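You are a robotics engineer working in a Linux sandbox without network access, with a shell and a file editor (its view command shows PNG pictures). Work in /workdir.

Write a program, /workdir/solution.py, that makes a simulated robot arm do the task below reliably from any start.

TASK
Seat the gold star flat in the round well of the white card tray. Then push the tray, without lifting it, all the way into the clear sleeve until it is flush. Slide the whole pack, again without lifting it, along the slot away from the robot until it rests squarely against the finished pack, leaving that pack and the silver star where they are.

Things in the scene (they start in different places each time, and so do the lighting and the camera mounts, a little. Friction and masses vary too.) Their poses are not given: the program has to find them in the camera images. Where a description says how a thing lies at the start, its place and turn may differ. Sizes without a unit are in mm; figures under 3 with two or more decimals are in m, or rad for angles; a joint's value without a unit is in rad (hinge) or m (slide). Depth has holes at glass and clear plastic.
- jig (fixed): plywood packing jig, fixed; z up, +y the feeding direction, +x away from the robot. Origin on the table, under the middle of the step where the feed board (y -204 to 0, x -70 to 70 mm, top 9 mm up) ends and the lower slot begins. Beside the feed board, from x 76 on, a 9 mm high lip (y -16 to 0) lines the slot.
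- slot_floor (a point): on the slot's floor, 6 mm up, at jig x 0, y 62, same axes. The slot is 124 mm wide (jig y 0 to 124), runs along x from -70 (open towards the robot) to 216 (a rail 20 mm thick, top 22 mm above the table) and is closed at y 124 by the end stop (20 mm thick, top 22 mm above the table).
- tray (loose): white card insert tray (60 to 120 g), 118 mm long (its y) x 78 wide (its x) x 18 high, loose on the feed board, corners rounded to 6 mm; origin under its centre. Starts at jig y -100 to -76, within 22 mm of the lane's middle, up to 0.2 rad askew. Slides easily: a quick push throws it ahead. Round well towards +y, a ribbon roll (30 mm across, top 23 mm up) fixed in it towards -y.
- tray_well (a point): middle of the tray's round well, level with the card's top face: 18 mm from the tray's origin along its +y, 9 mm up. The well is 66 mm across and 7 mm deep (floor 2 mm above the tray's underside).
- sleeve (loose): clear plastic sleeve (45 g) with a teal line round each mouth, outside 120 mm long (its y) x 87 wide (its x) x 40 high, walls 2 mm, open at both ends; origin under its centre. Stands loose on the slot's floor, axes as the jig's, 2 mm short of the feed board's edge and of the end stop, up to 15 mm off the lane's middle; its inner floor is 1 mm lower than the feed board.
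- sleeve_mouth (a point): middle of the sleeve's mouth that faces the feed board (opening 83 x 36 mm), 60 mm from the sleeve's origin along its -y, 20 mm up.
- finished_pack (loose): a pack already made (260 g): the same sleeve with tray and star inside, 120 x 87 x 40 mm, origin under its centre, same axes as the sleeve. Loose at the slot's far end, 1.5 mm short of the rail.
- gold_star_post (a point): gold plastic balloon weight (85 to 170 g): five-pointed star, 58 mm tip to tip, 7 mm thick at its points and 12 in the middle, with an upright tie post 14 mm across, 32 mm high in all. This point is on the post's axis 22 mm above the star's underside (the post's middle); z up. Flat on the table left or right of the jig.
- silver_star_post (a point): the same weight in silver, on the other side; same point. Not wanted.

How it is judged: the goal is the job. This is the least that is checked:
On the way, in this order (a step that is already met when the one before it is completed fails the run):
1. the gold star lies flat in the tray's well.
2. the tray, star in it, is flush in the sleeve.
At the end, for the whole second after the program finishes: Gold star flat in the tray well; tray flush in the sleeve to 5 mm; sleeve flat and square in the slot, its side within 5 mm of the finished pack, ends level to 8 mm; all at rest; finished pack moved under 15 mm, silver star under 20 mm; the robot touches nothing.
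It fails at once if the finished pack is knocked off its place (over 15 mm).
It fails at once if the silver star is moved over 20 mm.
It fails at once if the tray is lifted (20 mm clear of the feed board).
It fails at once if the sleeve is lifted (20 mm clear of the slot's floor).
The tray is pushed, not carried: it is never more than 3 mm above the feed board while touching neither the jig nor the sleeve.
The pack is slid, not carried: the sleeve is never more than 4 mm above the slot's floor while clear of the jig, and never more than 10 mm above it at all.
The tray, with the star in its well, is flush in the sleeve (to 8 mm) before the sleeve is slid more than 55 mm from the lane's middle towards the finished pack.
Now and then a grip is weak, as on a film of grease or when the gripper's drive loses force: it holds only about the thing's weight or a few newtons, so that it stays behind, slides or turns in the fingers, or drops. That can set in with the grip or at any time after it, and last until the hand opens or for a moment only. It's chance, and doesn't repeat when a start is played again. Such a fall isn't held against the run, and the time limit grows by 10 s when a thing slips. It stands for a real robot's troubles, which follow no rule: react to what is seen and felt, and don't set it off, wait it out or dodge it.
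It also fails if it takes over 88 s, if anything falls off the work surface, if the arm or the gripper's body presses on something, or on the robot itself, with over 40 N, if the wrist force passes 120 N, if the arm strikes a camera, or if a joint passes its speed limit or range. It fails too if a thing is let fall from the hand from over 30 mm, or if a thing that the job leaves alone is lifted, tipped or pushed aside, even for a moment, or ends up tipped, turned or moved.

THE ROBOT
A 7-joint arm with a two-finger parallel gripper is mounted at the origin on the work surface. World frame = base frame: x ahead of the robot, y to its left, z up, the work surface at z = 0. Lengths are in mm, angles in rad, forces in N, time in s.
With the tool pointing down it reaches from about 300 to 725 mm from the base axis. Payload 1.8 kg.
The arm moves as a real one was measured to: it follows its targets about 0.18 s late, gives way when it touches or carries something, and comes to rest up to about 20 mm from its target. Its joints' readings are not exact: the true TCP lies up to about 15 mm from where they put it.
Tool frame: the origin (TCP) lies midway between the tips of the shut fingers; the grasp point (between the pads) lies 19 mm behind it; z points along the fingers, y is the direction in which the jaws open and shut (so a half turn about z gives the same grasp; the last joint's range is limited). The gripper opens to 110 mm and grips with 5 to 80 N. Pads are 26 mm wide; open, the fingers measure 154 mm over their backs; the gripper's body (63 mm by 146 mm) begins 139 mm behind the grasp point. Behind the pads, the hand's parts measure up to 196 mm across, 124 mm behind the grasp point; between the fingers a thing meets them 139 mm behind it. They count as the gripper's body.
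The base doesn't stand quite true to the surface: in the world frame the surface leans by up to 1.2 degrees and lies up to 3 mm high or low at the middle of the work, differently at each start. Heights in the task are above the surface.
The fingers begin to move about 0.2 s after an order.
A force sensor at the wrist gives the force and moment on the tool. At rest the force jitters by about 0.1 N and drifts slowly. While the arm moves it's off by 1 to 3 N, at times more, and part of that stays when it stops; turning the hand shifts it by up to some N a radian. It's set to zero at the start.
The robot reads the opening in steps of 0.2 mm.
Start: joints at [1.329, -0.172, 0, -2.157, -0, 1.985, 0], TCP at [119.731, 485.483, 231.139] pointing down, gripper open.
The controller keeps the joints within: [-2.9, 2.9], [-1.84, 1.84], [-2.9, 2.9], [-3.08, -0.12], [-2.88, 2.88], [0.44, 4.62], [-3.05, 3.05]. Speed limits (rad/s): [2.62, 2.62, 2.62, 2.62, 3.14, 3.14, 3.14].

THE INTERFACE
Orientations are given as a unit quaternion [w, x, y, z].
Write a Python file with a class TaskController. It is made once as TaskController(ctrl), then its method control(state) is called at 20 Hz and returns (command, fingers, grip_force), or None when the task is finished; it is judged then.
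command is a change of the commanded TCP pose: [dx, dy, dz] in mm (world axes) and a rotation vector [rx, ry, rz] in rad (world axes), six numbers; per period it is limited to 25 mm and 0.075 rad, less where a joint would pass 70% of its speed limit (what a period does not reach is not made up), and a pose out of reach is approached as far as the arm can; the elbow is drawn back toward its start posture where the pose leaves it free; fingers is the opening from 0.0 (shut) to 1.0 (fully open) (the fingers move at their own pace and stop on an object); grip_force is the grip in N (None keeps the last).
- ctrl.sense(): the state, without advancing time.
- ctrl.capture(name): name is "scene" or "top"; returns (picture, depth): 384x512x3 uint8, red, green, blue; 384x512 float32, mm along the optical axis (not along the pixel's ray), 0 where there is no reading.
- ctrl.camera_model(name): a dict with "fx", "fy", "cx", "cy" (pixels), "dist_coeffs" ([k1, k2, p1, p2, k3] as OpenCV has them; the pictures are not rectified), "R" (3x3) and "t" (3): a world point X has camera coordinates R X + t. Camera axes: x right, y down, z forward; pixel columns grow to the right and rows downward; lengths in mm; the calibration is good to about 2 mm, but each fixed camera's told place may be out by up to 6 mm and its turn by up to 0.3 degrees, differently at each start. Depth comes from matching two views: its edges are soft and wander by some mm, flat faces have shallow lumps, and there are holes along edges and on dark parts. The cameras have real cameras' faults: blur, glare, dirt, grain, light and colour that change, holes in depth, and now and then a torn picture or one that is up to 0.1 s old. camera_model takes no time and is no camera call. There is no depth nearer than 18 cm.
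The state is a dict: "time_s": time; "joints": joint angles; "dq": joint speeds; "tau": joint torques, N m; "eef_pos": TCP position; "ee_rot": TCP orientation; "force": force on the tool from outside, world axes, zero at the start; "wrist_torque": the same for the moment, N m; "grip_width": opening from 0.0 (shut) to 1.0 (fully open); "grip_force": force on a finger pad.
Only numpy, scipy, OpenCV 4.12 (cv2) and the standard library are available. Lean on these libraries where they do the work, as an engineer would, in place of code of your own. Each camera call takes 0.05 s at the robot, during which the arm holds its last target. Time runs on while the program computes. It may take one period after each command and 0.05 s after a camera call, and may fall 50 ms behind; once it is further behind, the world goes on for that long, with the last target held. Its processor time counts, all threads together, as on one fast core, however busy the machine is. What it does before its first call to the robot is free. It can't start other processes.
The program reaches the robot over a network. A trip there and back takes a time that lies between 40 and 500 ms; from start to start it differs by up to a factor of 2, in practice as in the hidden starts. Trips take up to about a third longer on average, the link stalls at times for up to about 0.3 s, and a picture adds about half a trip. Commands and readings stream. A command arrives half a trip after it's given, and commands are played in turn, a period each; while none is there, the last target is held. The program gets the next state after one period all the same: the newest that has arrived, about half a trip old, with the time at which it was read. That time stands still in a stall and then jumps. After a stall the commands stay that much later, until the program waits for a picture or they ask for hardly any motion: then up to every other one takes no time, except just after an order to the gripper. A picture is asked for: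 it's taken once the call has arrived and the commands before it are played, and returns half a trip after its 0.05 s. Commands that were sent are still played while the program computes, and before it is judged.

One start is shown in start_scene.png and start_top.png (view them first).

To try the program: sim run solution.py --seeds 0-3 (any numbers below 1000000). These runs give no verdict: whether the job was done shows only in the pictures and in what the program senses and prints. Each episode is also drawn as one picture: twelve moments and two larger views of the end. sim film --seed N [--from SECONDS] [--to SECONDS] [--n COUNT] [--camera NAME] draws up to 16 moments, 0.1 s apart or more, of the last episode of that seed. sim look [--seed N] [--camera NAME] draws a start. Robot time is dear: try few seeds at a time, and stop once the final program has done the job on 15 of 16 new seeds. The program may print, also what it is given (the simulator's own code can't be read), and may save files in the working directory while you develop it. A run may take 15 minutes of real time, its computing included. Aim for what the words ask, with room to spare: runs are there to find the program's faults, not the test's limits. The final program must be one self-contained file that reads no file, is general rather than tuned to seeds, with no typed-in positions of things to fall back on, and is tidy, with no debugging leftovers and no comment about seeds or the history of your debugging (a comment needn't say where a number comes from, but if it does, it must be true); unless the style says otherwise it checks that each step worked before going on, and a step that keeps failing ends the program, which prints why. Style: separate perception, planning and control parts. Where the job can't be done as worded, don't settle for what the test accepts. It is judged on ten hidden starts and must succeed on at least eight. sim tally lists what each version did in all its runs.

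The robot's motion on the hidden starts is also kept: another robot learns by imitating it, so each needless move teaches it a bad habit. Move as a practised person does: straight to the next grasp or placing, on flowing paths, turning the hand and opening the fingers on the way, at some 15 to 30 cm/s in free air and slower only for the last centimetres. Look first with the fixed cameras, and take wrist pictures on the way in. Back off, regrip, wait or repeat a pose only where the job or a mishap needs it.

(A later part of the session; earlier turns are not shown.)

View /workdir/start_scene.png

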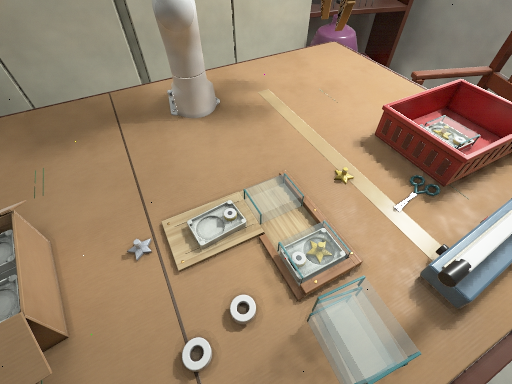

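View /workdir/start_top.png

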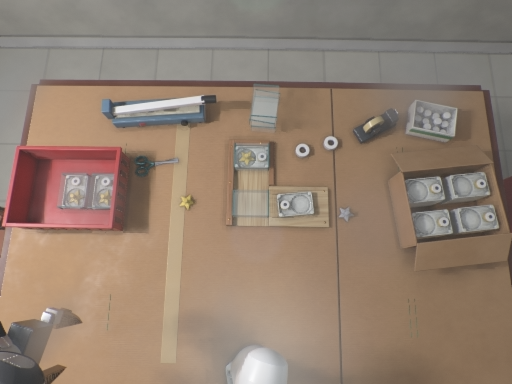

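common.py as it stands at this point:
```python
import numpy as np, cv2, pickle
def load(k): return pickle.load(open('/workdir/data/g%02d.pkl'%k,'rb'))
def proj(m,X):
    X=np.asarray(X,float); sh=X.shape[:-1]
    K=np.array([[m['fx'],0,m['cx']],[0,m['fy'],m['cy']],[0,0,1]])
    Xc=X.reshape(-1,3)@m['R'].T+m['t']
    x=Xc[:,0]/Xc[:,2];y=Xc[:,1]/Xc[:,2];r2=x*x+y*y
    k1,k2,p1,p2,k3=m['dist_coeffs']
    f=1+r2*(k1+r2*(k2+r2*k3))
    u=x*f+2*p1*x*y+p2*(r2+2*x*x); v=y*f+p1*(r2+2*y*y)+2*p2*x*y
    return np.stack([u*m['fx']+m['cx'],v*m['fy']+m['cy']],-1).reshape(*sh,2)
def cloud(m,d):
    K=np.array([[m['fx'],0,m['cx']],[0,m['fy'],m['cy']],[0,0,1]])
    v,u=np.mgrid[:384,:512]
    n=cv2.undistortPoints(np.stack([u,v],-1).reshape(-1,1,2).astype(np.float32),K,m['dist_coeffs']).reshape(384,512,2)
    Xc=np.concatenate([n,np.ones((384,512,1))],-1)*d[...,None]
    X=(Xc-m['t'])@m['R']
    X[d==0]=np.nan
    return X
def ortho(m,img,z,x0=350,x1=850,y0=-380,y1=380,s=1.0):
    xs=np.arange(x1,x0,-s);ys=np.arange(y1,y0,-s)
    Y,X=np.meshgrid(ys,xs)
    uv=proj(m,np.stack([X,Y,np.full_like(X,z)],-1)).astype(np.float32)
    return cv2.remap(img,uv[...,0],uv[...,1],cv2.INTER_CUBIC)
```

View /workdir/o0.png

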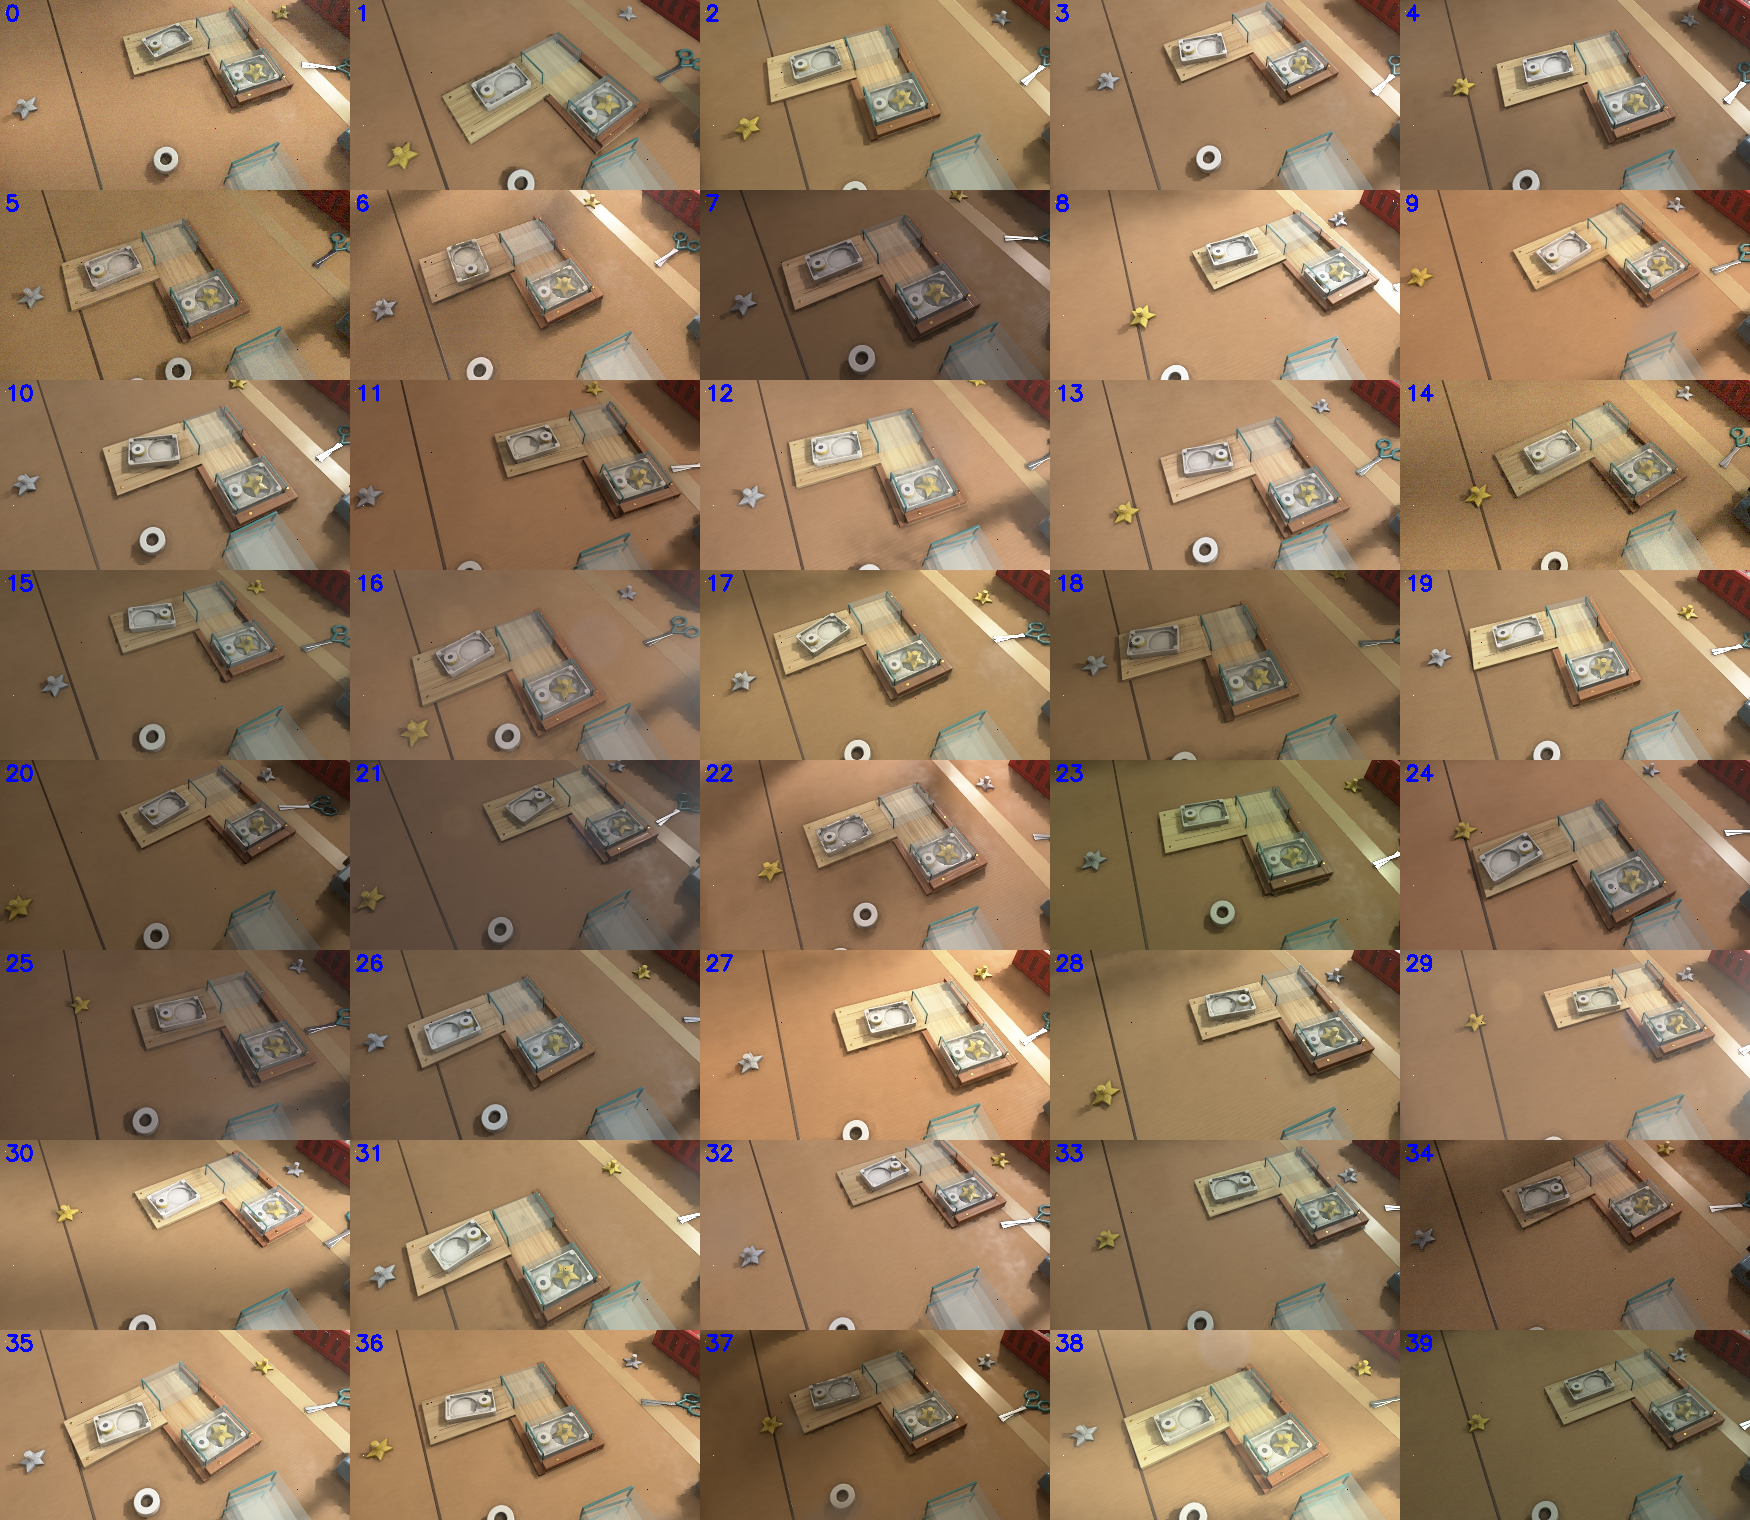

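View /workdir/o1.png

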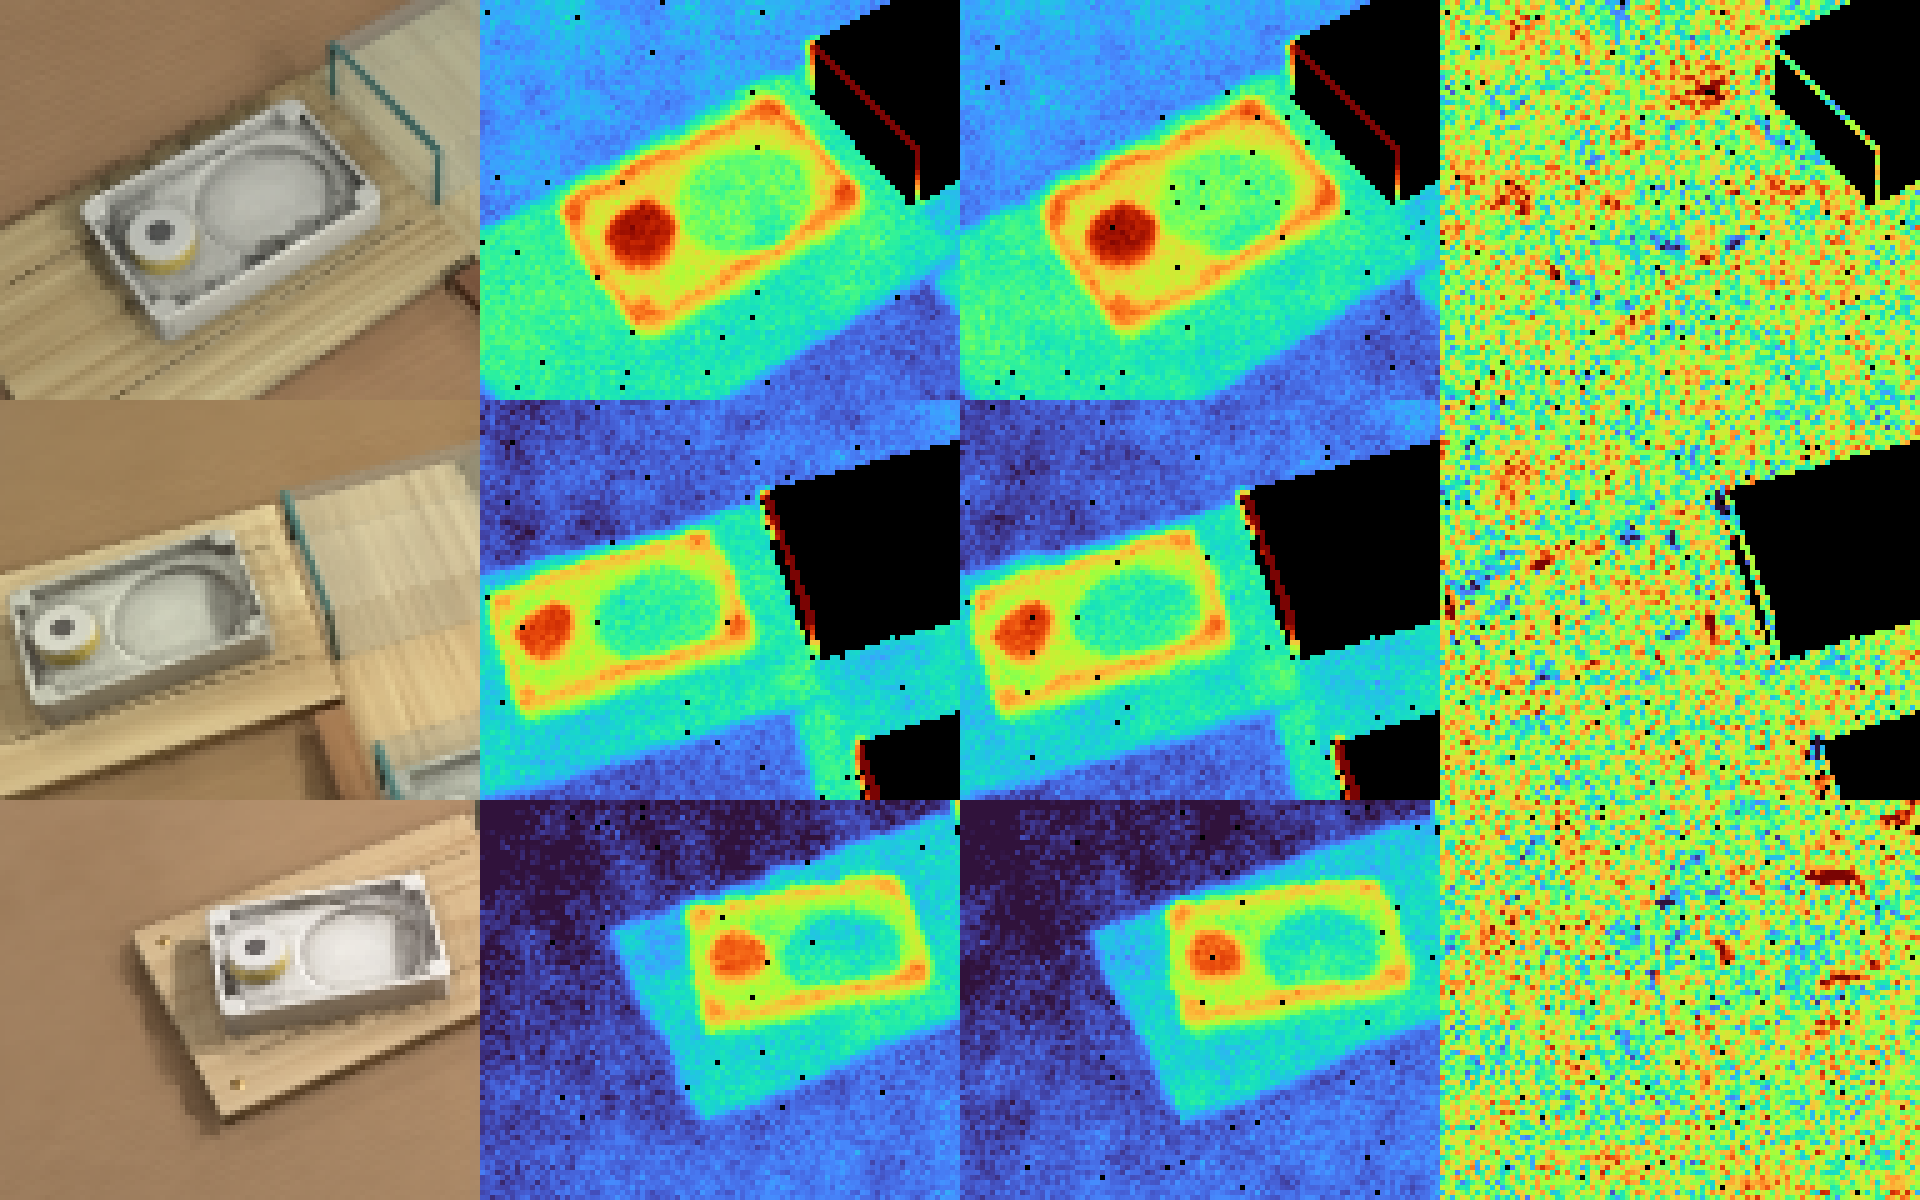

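```bash
cd /workdir; cat > probe.py <<'E'
import numpy as np, pickle, hashlib
from scipy.spatial.transform import Rotation as Ro
def rot(yaw):
    y=np.array([np.cos(yaw),np.sin(yaw),0]);z=np.array([0,0,-1.]);return Ro.from_matrix(np.stack([np.cross(y,z),y,z],1))
def Q(st): q=st['ee_rot']; return Ro.from_quat([*q[1:],q[0]])
class TaskController:
    def __init__(s, ctrl):
        s.c=ctrl; s.g=s.run(); s.log=[]; s.pics=[]
        s.first=ctrl.capture('scene')
        st=ctrl.sense(); s.cp=st['eef_pos'].copy(); s.cR=Q(st); y=s.cR.as_matrix()[:,1]
        s.ref=np.r_[s.cp,np.arctan2(y[1],y[0])]; s.f=1; s.b=np.zeros(6); s.hist=[s.ref.copy()]*10
    def move(s,p,T,f,wait=14,pic=True):
        p0=s.ref.copy();n=int(T*20);s.f=f
        for i in range(1,n+1):
            t=i/n;a=t**3*(10-15*t+6*t*t)
            s.ref=p0+(np.array(p)-p0)*a
            yield
        for i in range(wait): yield
        if pic:
            st=s.st;P=s.c.capture('scene');s.pics.append({'st':st,'st2':s.c.sense(),'scene':P})
    def run(s):
        yield from s.move([450,300,130,1.0],2.2,0.5)
        yield from s.move([453,297,110,1.0],.7,0.5,pic=False)
        yield from s.move([560,-120,120,1.3],2.4,0.5)
        yield from s.move([562,-118,120,1.3],.4,0.5,pic=False)
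        yield from s.move([560,-120,100,1.3],.8,1.0)
        yield from s.move([560,-120,110,0.6],1.,0.5)
        yield from s.move([560,-120,110,-0.2],1.,0.5)
        yield from s.move([560,-120,110,-0.9],1.,0.5)
        yield from s.move([560,-40,110,-0.9],1.5,0.0)
        yield from s.move([450,-330,110,1.8],3,0.5)
    def control(s,st):
        s.st=st
        try: next(s.g)
        except StopIteration:
            m={n:s.c.camera_model(n) for n in('scene','top')}
            pickle.dump((s.log,s.pics,m,s.first),open('/workdir/data/probe2.pkl','wb'));return None
        s.hist.append(s.ref.copy());d=np.mean(s.hist[-8:-3],0)
        e=np.r_[d[:3]-st['eef_pos'],(rot(d[3])*Q(st).inv()).as_rotvec()]
        s.b+=0.1*np.clip(e,[-6]*3+[-.03]*3,[6]*3+[.03]*3)
        p=s.ref[:3]+s.b[:3];R=Ro.from_rotvec(s.b[3:])*rot(s.ref[3])
        cmd=np.r_[p-s.cp,(R*s.cR.inv()).as_rotvec()];s.cp=p;s.cR=R
        s.log.append((st,s.ref.copy(),e,s.b.copy()))
        return cmd,s.f,20
E
sim run probe.py --seeds 1; cat > v6.py <<'E'
from common import *
np.set_printoptions(precision=1,suppress=True,linewidth=200)
log,pics,M,first=pickle.load(open('data/probe2.pkl','rb'))
for st,r,e,b in log[::3]:
    print('%.2f'%st['time_s'],r,e[:3],(e[3:]*1000).round(),b[:3],(b[3:]*1000).round(),st['force'])
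E
python3 v6.py
```

```text
seed 1: ran (23.89 s)
  peaks (forces smoothed over 0.04 s; joint_speed as a share of its limit): {'wrist_N': 1.9, 'joint_speed': 0.7}
seed 1 drawn, picture: /workdir/pics/film_50_1.png
1 run
0.14 [119.7 485.  229.6  -0.2] [0. 0. 0.] [ 3. -1. -0.] [0. 0. 0.] [ 0. -0. -0.] [ 0. -0. -0.]
0.29 [121.8 483.8 229.   -0.2] [ 0. -0. -0.] [ 3. -1. -0.] [ 0. -0. -0.] [ 1. -0. -0.] [-0.  -0.1 -0. ]
0.44 [130.  479.2 226.5  -0.2] [ 0.7 -0.4 -0.2] [ 3. -1.  3.] [ 0.1 -0.1 -0. ] [ 2. -0.  0.] [-0.  -0.1 -0. ]
0.58 [146.4 470.  221.5  -0.1] [ 4.4 -2.2 -1. ] [ 4. -1. 18.] [ 1.  -0.5 -0.2] [ 3. -1.  4.] [-0.3  0.6  0.3]
0.74 [171.5 456.  214.   -0. ] [10.  -4.9 -1.5] [ 7. -4. 34.] [ 2.8 -1.7 -0.7] [ 5. -2. 12.] [-0.9  0.7 -0.4]
0.89 [204.4 437.5 204.    0.1] [13.9 -9.3 -1.2] [ 8. -9. 45.] [ 4.6 -3.5 -1.1] [ 7. -4. 21.] [-1.1  0.3  0.3]
1.04 [243.1 415.9 192.4   0.2] [ 13.5 -12.3  -0.2] [  8. -12.  53.] [ 6.4 -5.3 -1.4] [ 9. -7. 30.] [-1.1  0.4  1.5]
1.19 [284.8 392.5 179.8   0.4] [ 11.1 -12.1   0.2] [  6. -11.  59.] [ 8.2 -7.1 -1.5] [ 12. -10.  39.] [-0.8  0.6 -0.8]
1.33 [326.5 369.2 167.2   0.5] [ 11.3 -11.1  -1. ] [ 2. -9. 68.] [10.  -8.9 -1.6] [ 13. -13.  48.] [1.2 0.8 0.6]
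1.48 [365.2 347.5 155.6   0.7] [10.9 -6.5 -3.1] [-7. -7. 64.] [ 11.8 -10.7  -2.3] [ 12. -15.  57.] [1.  0.9 0.4]
1.64 [398.1 329.1 145.7   0.8] [ 8.7  0.4 -5.4] [-17.  -6.  45.] [ 13.6 -11.4  -3.7] [  8. -17.  66.] [-0.8  2.1 -0.6]
1.78 [423.2 315.  138.1   0.9] [ 9.3  5.7 -4.5] [-19.   1.  35.] [ 15.4 -10.4  -5.3] [  2. -18.  75.] [-0.4  0.6  0.8]
1.93 [439.7 305.8 133.1   1. ] [ 6.7 13.4 -0. ] [-8.  9. 11.] [17.2 -8.6 -5.7] [ -2. -16.  80.] [ 1.9  0.3 -0.6]
2.09 [447.8 301.2 130.7   1. ] [ 1.7 16.3  3.8] [  1.  10. -19.] [18.3 -6.8 -5. ] [ -2. -12.  78.] [ 1.2  0.  -0.6]
2.23 [450. 300. 130.   1.] [-2.8 15.4  5.8] [  8.   9. -36.] [18.1 -5.  -3.5] [ -1. -10.  70.] [ 2.   0.7 -0.7]
2.38 [450. 300. 130.   1.] [-9.9 14.6  7.4] [ 12.  10. -49.] [16.4 -3.2 -1.7] [ 3. -7. 61.] [1.  0.5 0.1]
2.53 [450. 300. 130.   1.] [-13.9  12.1   7.5] [ 12.  13. -51.] [14.6 -1.4  0.1] [ 7. -3. 52.] [ 0.5  0.8 -0.1]
2.68 [450. 300. 130.   1.] [-14.1   8.    6.1] [  7.  14. -53.] [12.8  0.4  1.9] [ 9.  1. 43.] [0.3 0.3 0.3]
2.83 [450. 300. 130.   1.] [-13.6   4.8   5.1] [  2.  13. -54.] [11.   2.   3.5] [10.  5. 34.] [0.3 0.7 0. ]
2.98 [450. 300. 130.   1.] [-12.8   3.    4.2] [ -2.  10. -52.] [9.2 3.1 4.9] [10.  8. 25.] [-0.1  0.5 -0.1]
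3.33 [450.2 299.8 128.6   1. ] [-10.4   0.3   2. ] [ -4.   1. -49.] [7.4 3.4 5.7] [ 9.  9. 16.] [0.1 0.6 0. ]
3.47 [451.1 298.9 122.6   1. ] [-10.   -0.2   1.5] [ -4.   0. -47.] [5.6 3.4 6.2] [ 8. 10.  7.] [0.3 0.5 0.2]
3.62 [452.3 297.7 114.9   1. ] [-8.8 -1.2 -1.4] [ -4.  -1. -40.] [3.8 3.2 6.2] [ 7.  9. -2.] [ 0.5  0.6 -0.3]
3.77 [452.9 297.1 110.5   1. ] [-7.4 -2.5 -7.5] [ -4.  -2. -31.] [2.  2.6 4.7] [  5.   9. -11.] [0.3 0.9 0. ]
3.92 [453. 297. 110.   1.] [ -4.4  -1.4 -10. ] [  0.  -9. -22.] [0.4 2.  2.9] [  5.   7. -19.] [-0.2  0.5 -0.4]
4.08 [453. 297. 110.   1.] [-0.8  1.  -6.7] [  7. -18. -13.] [-0.2  2.   1.1] [  6.   3. -23.] [ 0.2  0.7 -0.4]
4.22 [453. 297. 110.   1.] [ 1.   1.4 -3. ] [  8. -19.  -5.] [-0.1  2.4 -0.1] [  8.  -3. -26.] [ 0.3  0.1 -0.1]
4.37 [453. 297. 110.   1.] [ 1.6  0.4 -0.8] [  5. -17.   1.] [ 0.3  2.6 -0.6] [ 10.  -8. -26.] [0.4 0.4 0.5]
4.52 [453. 297. 110.   1.] [ 1.5 -0.8  1. ] [  2. -13.   5.] [ 0.8  2.5 -0.4] [ 11. -13. -25.] [0.5 0.5 0.1]
4.67 [453.1 296.7 110.    1. ] [ 1.1 -1.7  2.2] [-2. -9.  6.] [1.2 2.1 0.1] [ 11. -16. -23.] [ 0.3  0.2 -0.1]
4.83 [454.  293.  110.1   1. ] [ 0.6 -2.4  2.9] [-4. -7.  6.] [1.4 1.4 1. ] [ 10. -18. -21.] [ 0.3  0.7 -0.1]
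4.97 [456.8 282.2 110.4   1. ] [ 0.4 -3.9  3.1] [-6. -6.  8.] [1.5 0.5 1.9] [  8. -20. -19.] [0.1 0.4 0.3]
5.12 [461.9 262.5 110.8   1. ] [ 0.8 -8.   3.6] [-6. -6. 17.] [ 1.7 -1.2  2.9] [  7. -21. -15.] [0.1 0.9 0.3]
5.27 [469.3 233.5 111.5   1. ] [  1.1 -13.2   4.4] [-3. -5. 36.] [ 2.  -3.   4.1] [  5. -23.  -7.] [ 0.2  1.5 -0.7]
5.42 [478.9 196.2 112.4   1.1] [  1.  -16.3   4.1] [-0. -4. 40.] [ 2.3 -4.8  5.4] [  5. -24.   2.] [-0.1  1.1 -1.1]
5.57 [490.1 152.5 113.5   1.1] [  1.2 -20.    2.8] [ 0. -3. 39.] [ 2.7 -6.6  6.4] [  5. -25.  11.] [2.1 2.  0.7]
5.72 [502.3 104.8 114.6   1.1] [ -0.1 -17.4   0.7] [-0. -2. 32.] [ 2.8 -8.4  6.9] [  5. -26.  20.] [-0.1  1.5 -0.7]
5.87 [514.8  56.1 115.8   1.2] [  0.1 -18.2  -0.9] [-3.  0. 28.] [  2.8 -10.2   6.7] [  4. -26.  29.] [0.7 0.8 0.2]
6.02 [526.8   9.4 116.9   1.2] [  0.4 -15.7  -1.9] [-5.  3. 21.] [  2.8 -12.    6.3] [  3. -25.  36.] [0.5 1.6 0.4]
6.17 [537.5 -32.5 117.9   1.2] [  4.5 -11.4  -1.1] [-5.  5. 11.] [  3.7 -13.8   5.8] [  1. -24.  40.] [ 1.2  0.1 -0.2]
6.32 [546.4 -67.2 118.7   1.3] [10.2 -6.7 -2.2] [-5. 11.  0.] [  5.5 -15.6   5.3] [ -0. -21.  41.] [-0.7  0.1 -1. ]
6.47 [553.1 -93.1 119.4   1.3] [10.8 -0.9 -5.2] [ 2. 22. -9.] [  7.3 -16.5   4.1] [ -0. -16.  39.] [-0.2 -0.2 -0.3]
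6.62 [ 557.4 -109.7  119.8    1.3] [ 7.8  4.2 -5.8] [ 10.  30. -10.] [  9.1 -15.6   2.3] [ 2. -7. 36.] [ 0.2 -0.8 -0.1]
6.77 [ 559.5 -117.9  119.9    1.3] [ 7.3 -3.8 -1.8] [ 5. 26.  0.] [ 10.9 -15.7   1.3] [ 4.  1. 35.] [ 0.1 -0.3  0.3]
6.92 [ 560.  -120.   120.     1.3] [  7.1 -11.1   2.4] [ 2. 14.  0.] [ 12.7 -17.5   1.6] [ 5.  6. 35.] [-0.6  1.2 -0.5]
7.07 [ 560.  -120.   120.     1.3] [  4.7 -10.    3.7] [-1.  6. -0.] [ 14.3 -19.3   2.7] [ 5.  9. 35.] [ 0.4  0.1 -0.2]
7.22 [ 560.  -120.   120.     1.3] [ 1.2 -6.7  2.8] [-4.  1.  0.] [ 15.  -21.1   3.6] [ 4. 10. 35.] [ 0.3  0.5 -0.2]
7.37 [ 560.  -120.   120.     1.3] [-1.6 -5.9  1.3] [-5. -1. -1.] [ 14.8 -22.9   4.2] [ 3. 10. 35.] [-0.1  0.4  0.3]
7.52 [ 560.  -120.   120.     1.3] [-3.1 -5.4 -0. ] [-5. -1. -3.] [ 13.9 -24.6   4.3] [ 1.  9. 34.] [-0.   0.7  0.3]
7.67 [ 560.  -120.   120.     1.3] [-3.3 -3.9 -0.8] [-4. -1. -4.] [ 13.  -25.9   4.1] [ 0.  9. 33.] [0.1 0.2 0.1]
8.00 [ 560.6 -119.4  120.     1.3] [-2.6 -0.2 -1.1] [-2. -1. -1.] [ 12.1 -26.3   3.8] [-1.  8. 33.] [0.1 0.6 0.3]
8.15 [ 561.8 -118.2  120.     1.3] [-2.4  0.2 -1.2] [-2. -1. -1.] [ 11.4 -26.3   3.5] [-1.  8. 32.] [0.2 0.6 0.2]
8.30 [ 562.  -118.   120.     1.3] [-1.7  0.6 -1.2] [-2. -1. -2.] [ 10.8 -26.2   3.1] [-2.  8. 32.] [-0.   0.6  0.4]
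8.45 [ 562.  -118.   120.     1.3] [-1.   0.5 -1.1] [-2. -1. -4.] [ 10.4 -26.    2.8] [-2.  7. 31.] [ 0.3  0.8 -0.1]
8.60 [ 562.  -118.   120.     1.3] [-1.   0.1 -1. ] [-2. -1. -5.] [ 10.1 -25.9   2.5] [-3.  7. 30.] [ 0.   0.8 -0.1]
8.74 [ 562.  -118.   120.     1.3] [-0.9  0.1 -0.9] [-2. -1. -5.] [  9.8 -25.9   2.2] [-4.  6. 28.] [0.1 0.6 0.1]
8.90 [ 562.  -118.   120.     1.3] [-0.9  0.1 -0.8] [-2. -2. -5.] [  9.6 -25.9   1.9] [-4.  6. 27.] [0.1 0.7 0.2]
9.04 [ 562.  -118.   119.7    1.3] [-0.9  0.1 -0.8] [-2. -2. -5.] [  9.3 -25.9   1.7] [-5.  5. 26.] [0.  0.6 0. ]
9.19 [ 561.6 -118.4  116.4    1.3] [-0.9  0.1 -0.8] [-2. -2. -5.] [  9.  -25.8   1.5] [-5.  5. 24.] [0.1 0.6 0.1]
9.34 [ 561.  -119.   110.     1.3] [-0.9 -0.  -1.9] [-2. -2. -5.] [  8.8 -25.8   1.1] [-6.  4. 23.] [-0.1  0.5  0.2]
9.50 [ 560.4 -119.6  103.6    1.3] [-0.6 -0.4 -4.4] [-2. -5. -6.] [  8.5 -25.9  -0. ] [-7.  3. 21.] [0.2 0.7 0.1]
9.64 [ 560.  -120.   100.3    1.3] [ 1.4 -1.1 -5.9] [ -3. -14.  -8.] [  8.7 -26.2  -1.7] [-8. -0. 19.] [0.  0.4 0.1]
9.79 [ 560.  -120.   100.     1.3] [ 2.4 -1.1 -3.7] [ -4. -16.  -9.] [  9.4 -26.5  -3.1] [-9. -5. 16.] [0.1 0.1 0.7]
9.94 [ 560.  -120.   100.     1.3] [ 2.5 -1.   0.8] [ -5. -14. -10.] [ 10.2 -26.8  -3.3] [-10.  -9.  13.] [ 0.1  0.6 -0.5]
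10.09 [ 560.  -120.   100.     1.3] [ 2.  -0.8  3.6] [ -6. -11. -10.] [ 10.8 -27.1  -2.5] [-12. -13.  10.] [ 0.5  0.7 -0.1]
10.24 [ 560.  -120.   100.     1.3] [ 0.8 -0.7  3.9] [ -5.  -6. -10.] [ 11.2 -27.3  -1.3] [-14. -15.   7.] [0.3 0.6 0.3]
10.39 [ 560.  -120.   100.     1.3] [-0.4 -0.4  3.6] [ -4.  -3. -10.] [ 11.2 -27.5  -0.2] [-15. -16.   4.] [0.1 0.6 0. ]
10.72 [ 560.  -120.   100.1    1.3] [-1.5 -0.3  3.3] [-4.  0. -7.] [ 10.8 -27.6   0.8] [-16. -17.   1.] [ 0.1  0.5 -0.1]
10.88 [ 560.  -120.   101.     1.2] [-1.5 -0.3  3.4] [-4.  0. -7.] [ 10.4 -27.7   1.9] [-17. -16.  -1.] [0.1 0.7 0. ]
11.03 [ 560.  -120.   103.2    1.1] [-1.5 -0.3  3.7] [ -4.   0. -20.] [ 10.  -27.7   2.9] [-18. -16.  -5.] [-0.1  0.5  0.2]
11.18 [ 560.  -120.   105.9    0.9] [-1.5 -0.2  4.9] [ -4.   1. -42.] [  9.5 -27.8   4.3] [-20. -16. -14.] [-0.1  0.8  0.1]
11.32 [ 560.  -120.   108.4    0.7] [-1.9  1.1  5.7] [ -1.   3. -77.] [  9.  -27.7   5.9] [-20. -16. -23.] [-0.   1.5 -0.1]
11.48 [ 560.  -120.   109.7    0.6] [-2.7  3.9  5. ] [  7.   7. -72.] [  8.3 -26.8   7.5] [-19. -14. -32.] [ 0.1  0.5 -0.6]
11.62 [ 560.  -120.   110.     0.6] [-3.9  5.2  3.3] [ 15.  11. -58.] [  7.2 -25.4   8.7] [-15. -11. -41.] [-0.1 -0.1 -0.1]
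11.78 [ 560.  -120.   110.     0.6] [-4.3  5.8  0.8] [ 22.  14. -13.] [  5.9 -23.7   9.2] [ -9.  -7. -48.] [ 0.7  0.5 -0.2]
11.93 [ 560.  -120.   110.     0.6] [-3.   5.4 -0.7] [21. 12. 16.] [  4.8 -22.    9.2] [ -3.  -3. -46.] [0.4 0.4 0.4]
12.07 [ 560.  -120.   110.     0.6] [-1.3  4.3 -1.2] [16.  8. 31.] [  4.3 -20.6   8.9] [  3.  -0. -38.] [ 0.5  0.4 -0.3]
12.23 [ 560.  -120.   110.     0.6] [ 0.3  3.  -0.9] [10.  4. 38.] [  4.2 -19.5   8.5] [  6.   1. -29.] [0.  0.5 0.2]
12.38 [ 560.  -120.   110.     0.6] [ 1.2  1.6 -0.4] [ 7.  1. 41.] [  4.5 -18.9   8.4] [  9.   2. -20.] [ 0.3  0.1 -0.1]
12.71 [ 560.  -120.   110.     0.6] [ 1.7 -0.6  0.1] [ 5. -2. 42.] [  5.  -19.    8.4] [ 10.   1. -11.] [0.3 0.3 0.5]
12.87 [ 560.  -120.   110.     0.4] [ 1.8 -0.7  0.2] [ 4. -2. 28.] [  5.5 -19.2   8.5] [11.  1. -2.] [0.3 0.4 0.1]
13.02 [ 560.  -120.   110.     0.2] [ 2.  -0.6  0.5] [ -2.  -1. -24.] [  6.1 -19.5   8.6] [12.  0. -4.] [-0.  -0.2  0.3]
13.17 [ 560. -120.  110.   -0.] [2.3 0.4 0.8] [ -3.  -2. -68.] [  6.7 -19.4   8.8] [ 11.  -0. -13.] [0.1 0.8 0.9]
13.31 [ 560.  -120.   110.    -0.2] [2.4 0.5 1. ] [ -3.  -2. -99.] [  7.5 -19.3   9.1] [ 10.  -1. -22.] [ 1.   0.8 -0.2]
13.47 [ 560.  -120.   110.    -0.2] [ 1.7 -0.2  0.7] [ -1.  -2. -74.] [  8.1 -19.3   9.3] [  9.  -1. -31.] [-0.2 -0.7  0.3]
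13.61 [ 560.  -120.   110.    -0.2] [ 0.9 -0.7  0.2] [ -0.  -1. -44.] [  8.4 -19.4   9.4] [  9.  -2. -40.] [ 0.3 -0.4 -0.1]
13.76 [ 560.  -120.   110.    -0.2] [ 0.3 -0.6 -0.2] [-0.  0. -5.] [  8.6 -19.6   9.4] [  9.  -2. -45.] [0.2 0.1 0.2]
13.92 [ 560.  -120.   110.    -0.2] [ 0.   0.  -0.5] [-1.  1. 19.] [  8.6 -19.7   9.3] [  9.  -1. -41.] [-0.1  0.1  0.1]
14.06 [ 560.  -120.   110.    -0.2] [-0.   0.5 -0.6] [-1.  1. 27.] [  8.6 -19.5   9.1] [  9.  -1. -34.] [ 0.2  0.  -0.2]
14.21 [ 560.  -120.   110.    -0.2] [ 0.   0.6 -0.6] [-1.  1. 27.] [  8.6 -19.4   8.9] [  8.  -1. -26.] [-0.   0.1  0.1]
14.53 [ 560.  -120.   110.    -0.2] [-0.2 -0.5 -0.6] [ 0.  1. 25.] [  8.6 -19.4   8.7] [  8.  -0. -18.] [-0.1  0.1 -0.1]
14.68 [ 560.  -120.   110.    -0.3] [-0.3 -0.7 -0.6] [ 0.  1. 19.] [  8.5 -19.6   8.6] [  8.   0. -11.] [ 0.2  0.1 -0.2]
14.82 [ 560.  -120.   110.    -0.5] [-0.1 -0.2 -0.5] [ -0.   1. -15.] [  8.4 -19.7   8.4] [  8.   0. -12.] [ 0.2 -0.2  0.2]
14.97 [ 560.  -120.   110.    -0.7] [ 0.1  0.6 -0.5] [ -0.   1. -56.] [  8.4 -19.6   8.3] [  8.   1. -21.] [ 0.1 -0.3  0.3]
15.12 [ 560.  -120.   110.    -0.8] [ 0.1  0.7 -0.4] [  1.   1. -79.] [  8.5 -19.4   8.1] [  8.   1. -30.] [-0.2 -0.3 -0.1]
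15.28 [ 560.  -120.   110.    -0.9] [ 0.   0.3 -0.4] [  2.   0. -72.] [  8.5 -19.2   8. ] [  9.   1. -39.] [-0.4  0.6 -0.3]
15.43 [ 560.  -120.   110.    -0.9] [-0.  -0.2 -0.3] [  2.   0. -34.] [  8.5 -19.2   7.9] [  9.   1. -48.] [-0.5 -0.4  0.7]
15.57 [ 560.  -120.   110.    -0.9] [-0.1 -0.2 -0.3] [ 1.  0. -2.] [  8.5 -19.3   7.8] [ 10.   1. -52.] [-0.5 -0.  -0.1]
15.72 [ 560.  -120.   110.    -0.9] [ 0.   0.1 -0.3] [-0.  1. 24.] [  8.5 -19.3   7.7] [ 10.   1. -47.] [-0.2 -0.1 -0.1]
15.88 [ 560.  -120.   110.    -0.9] [ 0.1  0.5 -0.3] [-1.  1. 33.] [  8.5 -19.2   7.7] [  9.   1. -38.] [-0.3 -0.2 -0. ]
16.02 [ 560.  -120.   110.    -0.9] [ 0.1  0.5 -0.3] [-1.  1. 34.] [  8.5 -19.    7.6] [  9.   2. -29.] [-0.4 -0.   0. ]
16.34 [ 560.  -119.8  110.    -0.9] [-0.1 -0.7 -0.3] [-1.  1. 31.] [  8.5 -19.1   7.5] [  9.   2. -20.] [-0.2 -0.1  0. ]
16.49 [ 560.  -117.2  110.    -0.9] [-0.2 -1.  -0.3] [-1.  1. 31.] [  8.5 -19.3   7.4] [  8.   2. -11.] [-0.4 -0.   0.2]
16.65 [ 560.  -110.3  110.    -0.9] [-0.3 -0.3 -0.3] [-1.  1. 30.] [  8.4 -19.5   7.3] [ 8.  2. -2.] [-0.2 -0.2  0.1]
16.79 [560.  -99.1 110.   -0.9] [-0.7  2.  -0.3] [-1.  1. 27.] [  8.2 -19.2   7.2] [7. 3. 6.] [-0.4 -0.3 -0. ]
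16.95 [560.  -85.  110.   -0.9] [-1.8  4.8 -0.3] [-1.  1. 17.] [  7.8 -18.    7.1] [ 7.  3. 13.] [-0.4 -0.7  0.7]
17.10 [560.  -70.1 110.   -0.9] [-3.6  7.1 -0.3] [-2.  1. -0.] [  7.  -16.2   7. ] [ 7.  3. 15.] [-0.3 -0.1 -0.2]
17.25 [560.  -56.8 110.   -0.9] [-6.1  7.  -0.3] [ -3.   1. -18.] [  5.4 -14.4   6.9] [ 6.  3. 11.] [-0.3 -0.4 -0.6]
17.39 [560.  -46.9 110.   -0.9] [-7.6  4.8 -0.2] [ -4.   0. -24.] [  3.6 -12.7   6.9] [5. 3. 4.] [-0.  -0.9 -1. ]
17.55 [560.  -41.5 110.   -0.9] [-6.5 -1.1 -0.1] [ -6.  -2. -22.] [  1.8 -12.4   6.8] [ 3.  3. -3.] [ 0.3  0.8 -0.8]
17.69 [560.  -40.  110.   -0.9] [-4.3 -5.  -0.3] [ -7.  -4. -17.] [  0.3 -13.5   6.8] [ 1.  2. -8.] [ 0.1  1.1 -0. ]
17.84 [560.  -40.  110.   -0.9] [-1.6 -7.9 -0.6] [ -7.  -5. -10.] [ -0.4 -15.3   6.6] [ -1.   1. -12.] [-0.   0.7  0.1]
17.99 [560.  -40.  110.   -0.9] [ 0.8 -8.2 -0.8] [-6. -6. -4.] [ -0.4 -17.1   6.4] [ -3.  -1. -14.] [-0.2 -0.2 -0.1]
18.14 [560.  -40.  110.   -0.9] [ 2.5 -8.1 -0.9] [-6. -7. -1.] [  0.2 -18.9   6.1] [ -5.  -3. -14.] [-0.  -0.1 -0.1]
18.30 [560.  -40.  110.   -0.9] [ 3.5 -7.  -0.8] [-6. -8.  2.] [  1.2 -20.7   5.9] [ -6.  -5. -14.] [ 0.   0.2 -0. ]
18.44 [560.  -40.  110.   -0.9] [ 3.8 -5.3 -0.7] [-5. -8.  5.] [  2.3 -22.4   5.6] [ -8.  -8. -13.] [-0.2  0.2  0.3]
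18.77 [559.9 -40.3 110.   -0.9] [ 4.  -2.2 -0.7] [-5. -9. 10.] [  3.5 -23.3   5.4] [ -9. -10. -10.] [-0.2 -0.1 -0. ]
18.93 [559.1 -42.5 110.   -0.9] [ 4.  -2.  -0.7] [-5. -8. 12.] [  4.7 -23.9   5.2] [-11. -13.  -7.] [-0. -0. -0.]
19.08 [557.1 -47.7 110.   -0.8] [ 2.9 -2.5 -0.9] [-4. -6. 21.] [  5.7 -24.6   5. ] [-12. -15.  -2.] [-0.1 -0.1 -0. ]
19.23 [553.6 -56.8 110.   -0.7] [ 1.  -4.4 -1. ] [-4. -4. 44.] [  6.2 -25.7   4.7] [-13. -17.   7.] [0.1 0.  0.1]
19.38 [548.6 -70.  110.   -0.6] [-1.5 -6.8 -0.3] [-3. -2. 58.] [  6.  -27.4   4.5] [-14. -17.  16.] [-0.1 -0.2  0.1]
19.53 [542.1 -87.3 110.   -0.5] [-3.3 -7.7  0.8] [-1. -1. 60.] [  5.2 -29.2   4.6] [-15. -18.  25.] [ 0.3 -0.2 -0.1]
19.68 [ 534.1 -108.2  110.    -0.3] [-4.6 -8.   1.4] [ 0. -1. 75.] [  3.9 -31.    5. ] [-15. -18.  34.] [-1.1 -0.4  0.4]
19.82 [ 525.1 -132.1  110.    -0. ] [-4.5 -5.9  1.3] [ 1. -1. 83.] [  2.5 -32.8   5.4] [-15. -18.  43.] [ 1.7 -0.4  0.4]
19.98 [ 515.2 -158.   110.     0.2] [-3.  -2.2  0.7] [ 3. -1. 77.] [  1.4 -33.8   5.7] [-14. -19.  52.] [-1.5  0.   0.1]
20.12 [ 505.  -185.   110.     0.5] [-1.9 -1.4  0.1] [ 4. -2. 99.] [  0.7 -34.5   5.8] [-13. -19.  61.] [-0.9  0.9  0.6]
20.27 [ 494.8 -212.   110.     0.7] [-0.1  0.3 -0.4] [  5.  -2. 120.] [  0.5 -34.5   5.7] [-12. -20.  70.] [0.4 1.5 0.1]
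20.43 [ 484.9 -237.9  110.     0.9] [ 2.2  2.7 -0.6] [  6.  -2. 141.] [  0.8 -34.1   5.6] [-10. -20.  79.] [ 1.1  1.3 -1.2]
20.57 [ 475.9 -261.8  110.     1.2] [ 2.7  1.2 -0.7] [  7.  -2. 180.] [  1.6 -33.6   5.4] [ -8. -21.  88.] [-0.1 -0.6  0.1]
20.73 [ 467.9 -282.7  110.     1.4] [ 4.9  1.2 -0.8] [  8.  -1. 195.] [  2.8 -33.2   5.1] [ -6. -21.  97.] [ 0.4 -1.1  0.4]
20.88 [ 461.4 -300.   110.     1.5] [ 4.1 -8.1 -0.3] [  1.   1. 310.] [  4.3 -34.1   4.9] [ -5. -21. 106.] [-1.1 -1.6  0.1]
21.02 [ 456.4 -313.2  110.     1.6] [  0.6 -25.7   2.8] [  5.  -7. 450.] [  4.9 -35.9   5.4] [ -4. -22. 115.] [0.3 0.5 0.2]
21.18 [ 452.9 -322.3  110.     1.7] [ -1.7 -41.7   8.8] [ 15. -20. 556.] [  4.6 -37.7   7.1] [ -1. -27. 124.] [ 0.1  0.9 -0.8]
21.32 [ 450.9 -327.5  110.     1.8] [ -1.6 -49.5  14.2] [ 27. -28. 620.] [  4.  -39.5   8.9] [  6. -34. 133.] [ 0.3  0.7 -0.5]
21.48 [ 450.1 -329.7  110.     1.8] [  2.3 -47.9  18.1] [ 43. -32. 623.] [  4.2 -41.3  10.7] [ 15. -43. 142.] [ 0.5  0.8 -0.9]
21.62 [ 450.  -330.   110.     1.8] [  4.9 -43.9  19.1] [ 43. -27. 612.] [  5.5 -43.1  12.5] [ 24. -52. 151.] [-0.2 -0.1 -0.4]
21.77 [ 450.  -330.   110.     1.8] [  4.1 -41.1  18.3] [ 29. -17. 596.] [  6.9 -44.9  14.3] [ 33. -58. 160.] [ 0.2  0.3 -0.2]
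21.93 [ 450.  -330.   110.     1.8] [  0.6 -39.8  15.7] [ 13.  -8. 582.] [  7.4 -46.7  16.1] [ 39. -62. 169.] [-0.1  0.1 -0.3]
22.07 [ 450.  -330.   110.     1.8] [ -2.3 -38.8  12.9] [  2.  -4. 570.] [  7.  -48.5  17.9] [ 40. -63. 178.] [0.6 0.6 0.2]
22.23 [ 450.  -330.   110.     1.8] [ -3.7 -37.4  10.6] [ -5.  -2. 560.] [  6.  -50.3  19.7] [ 39. -64. 187.] [0.6 0.6 0.1]
```

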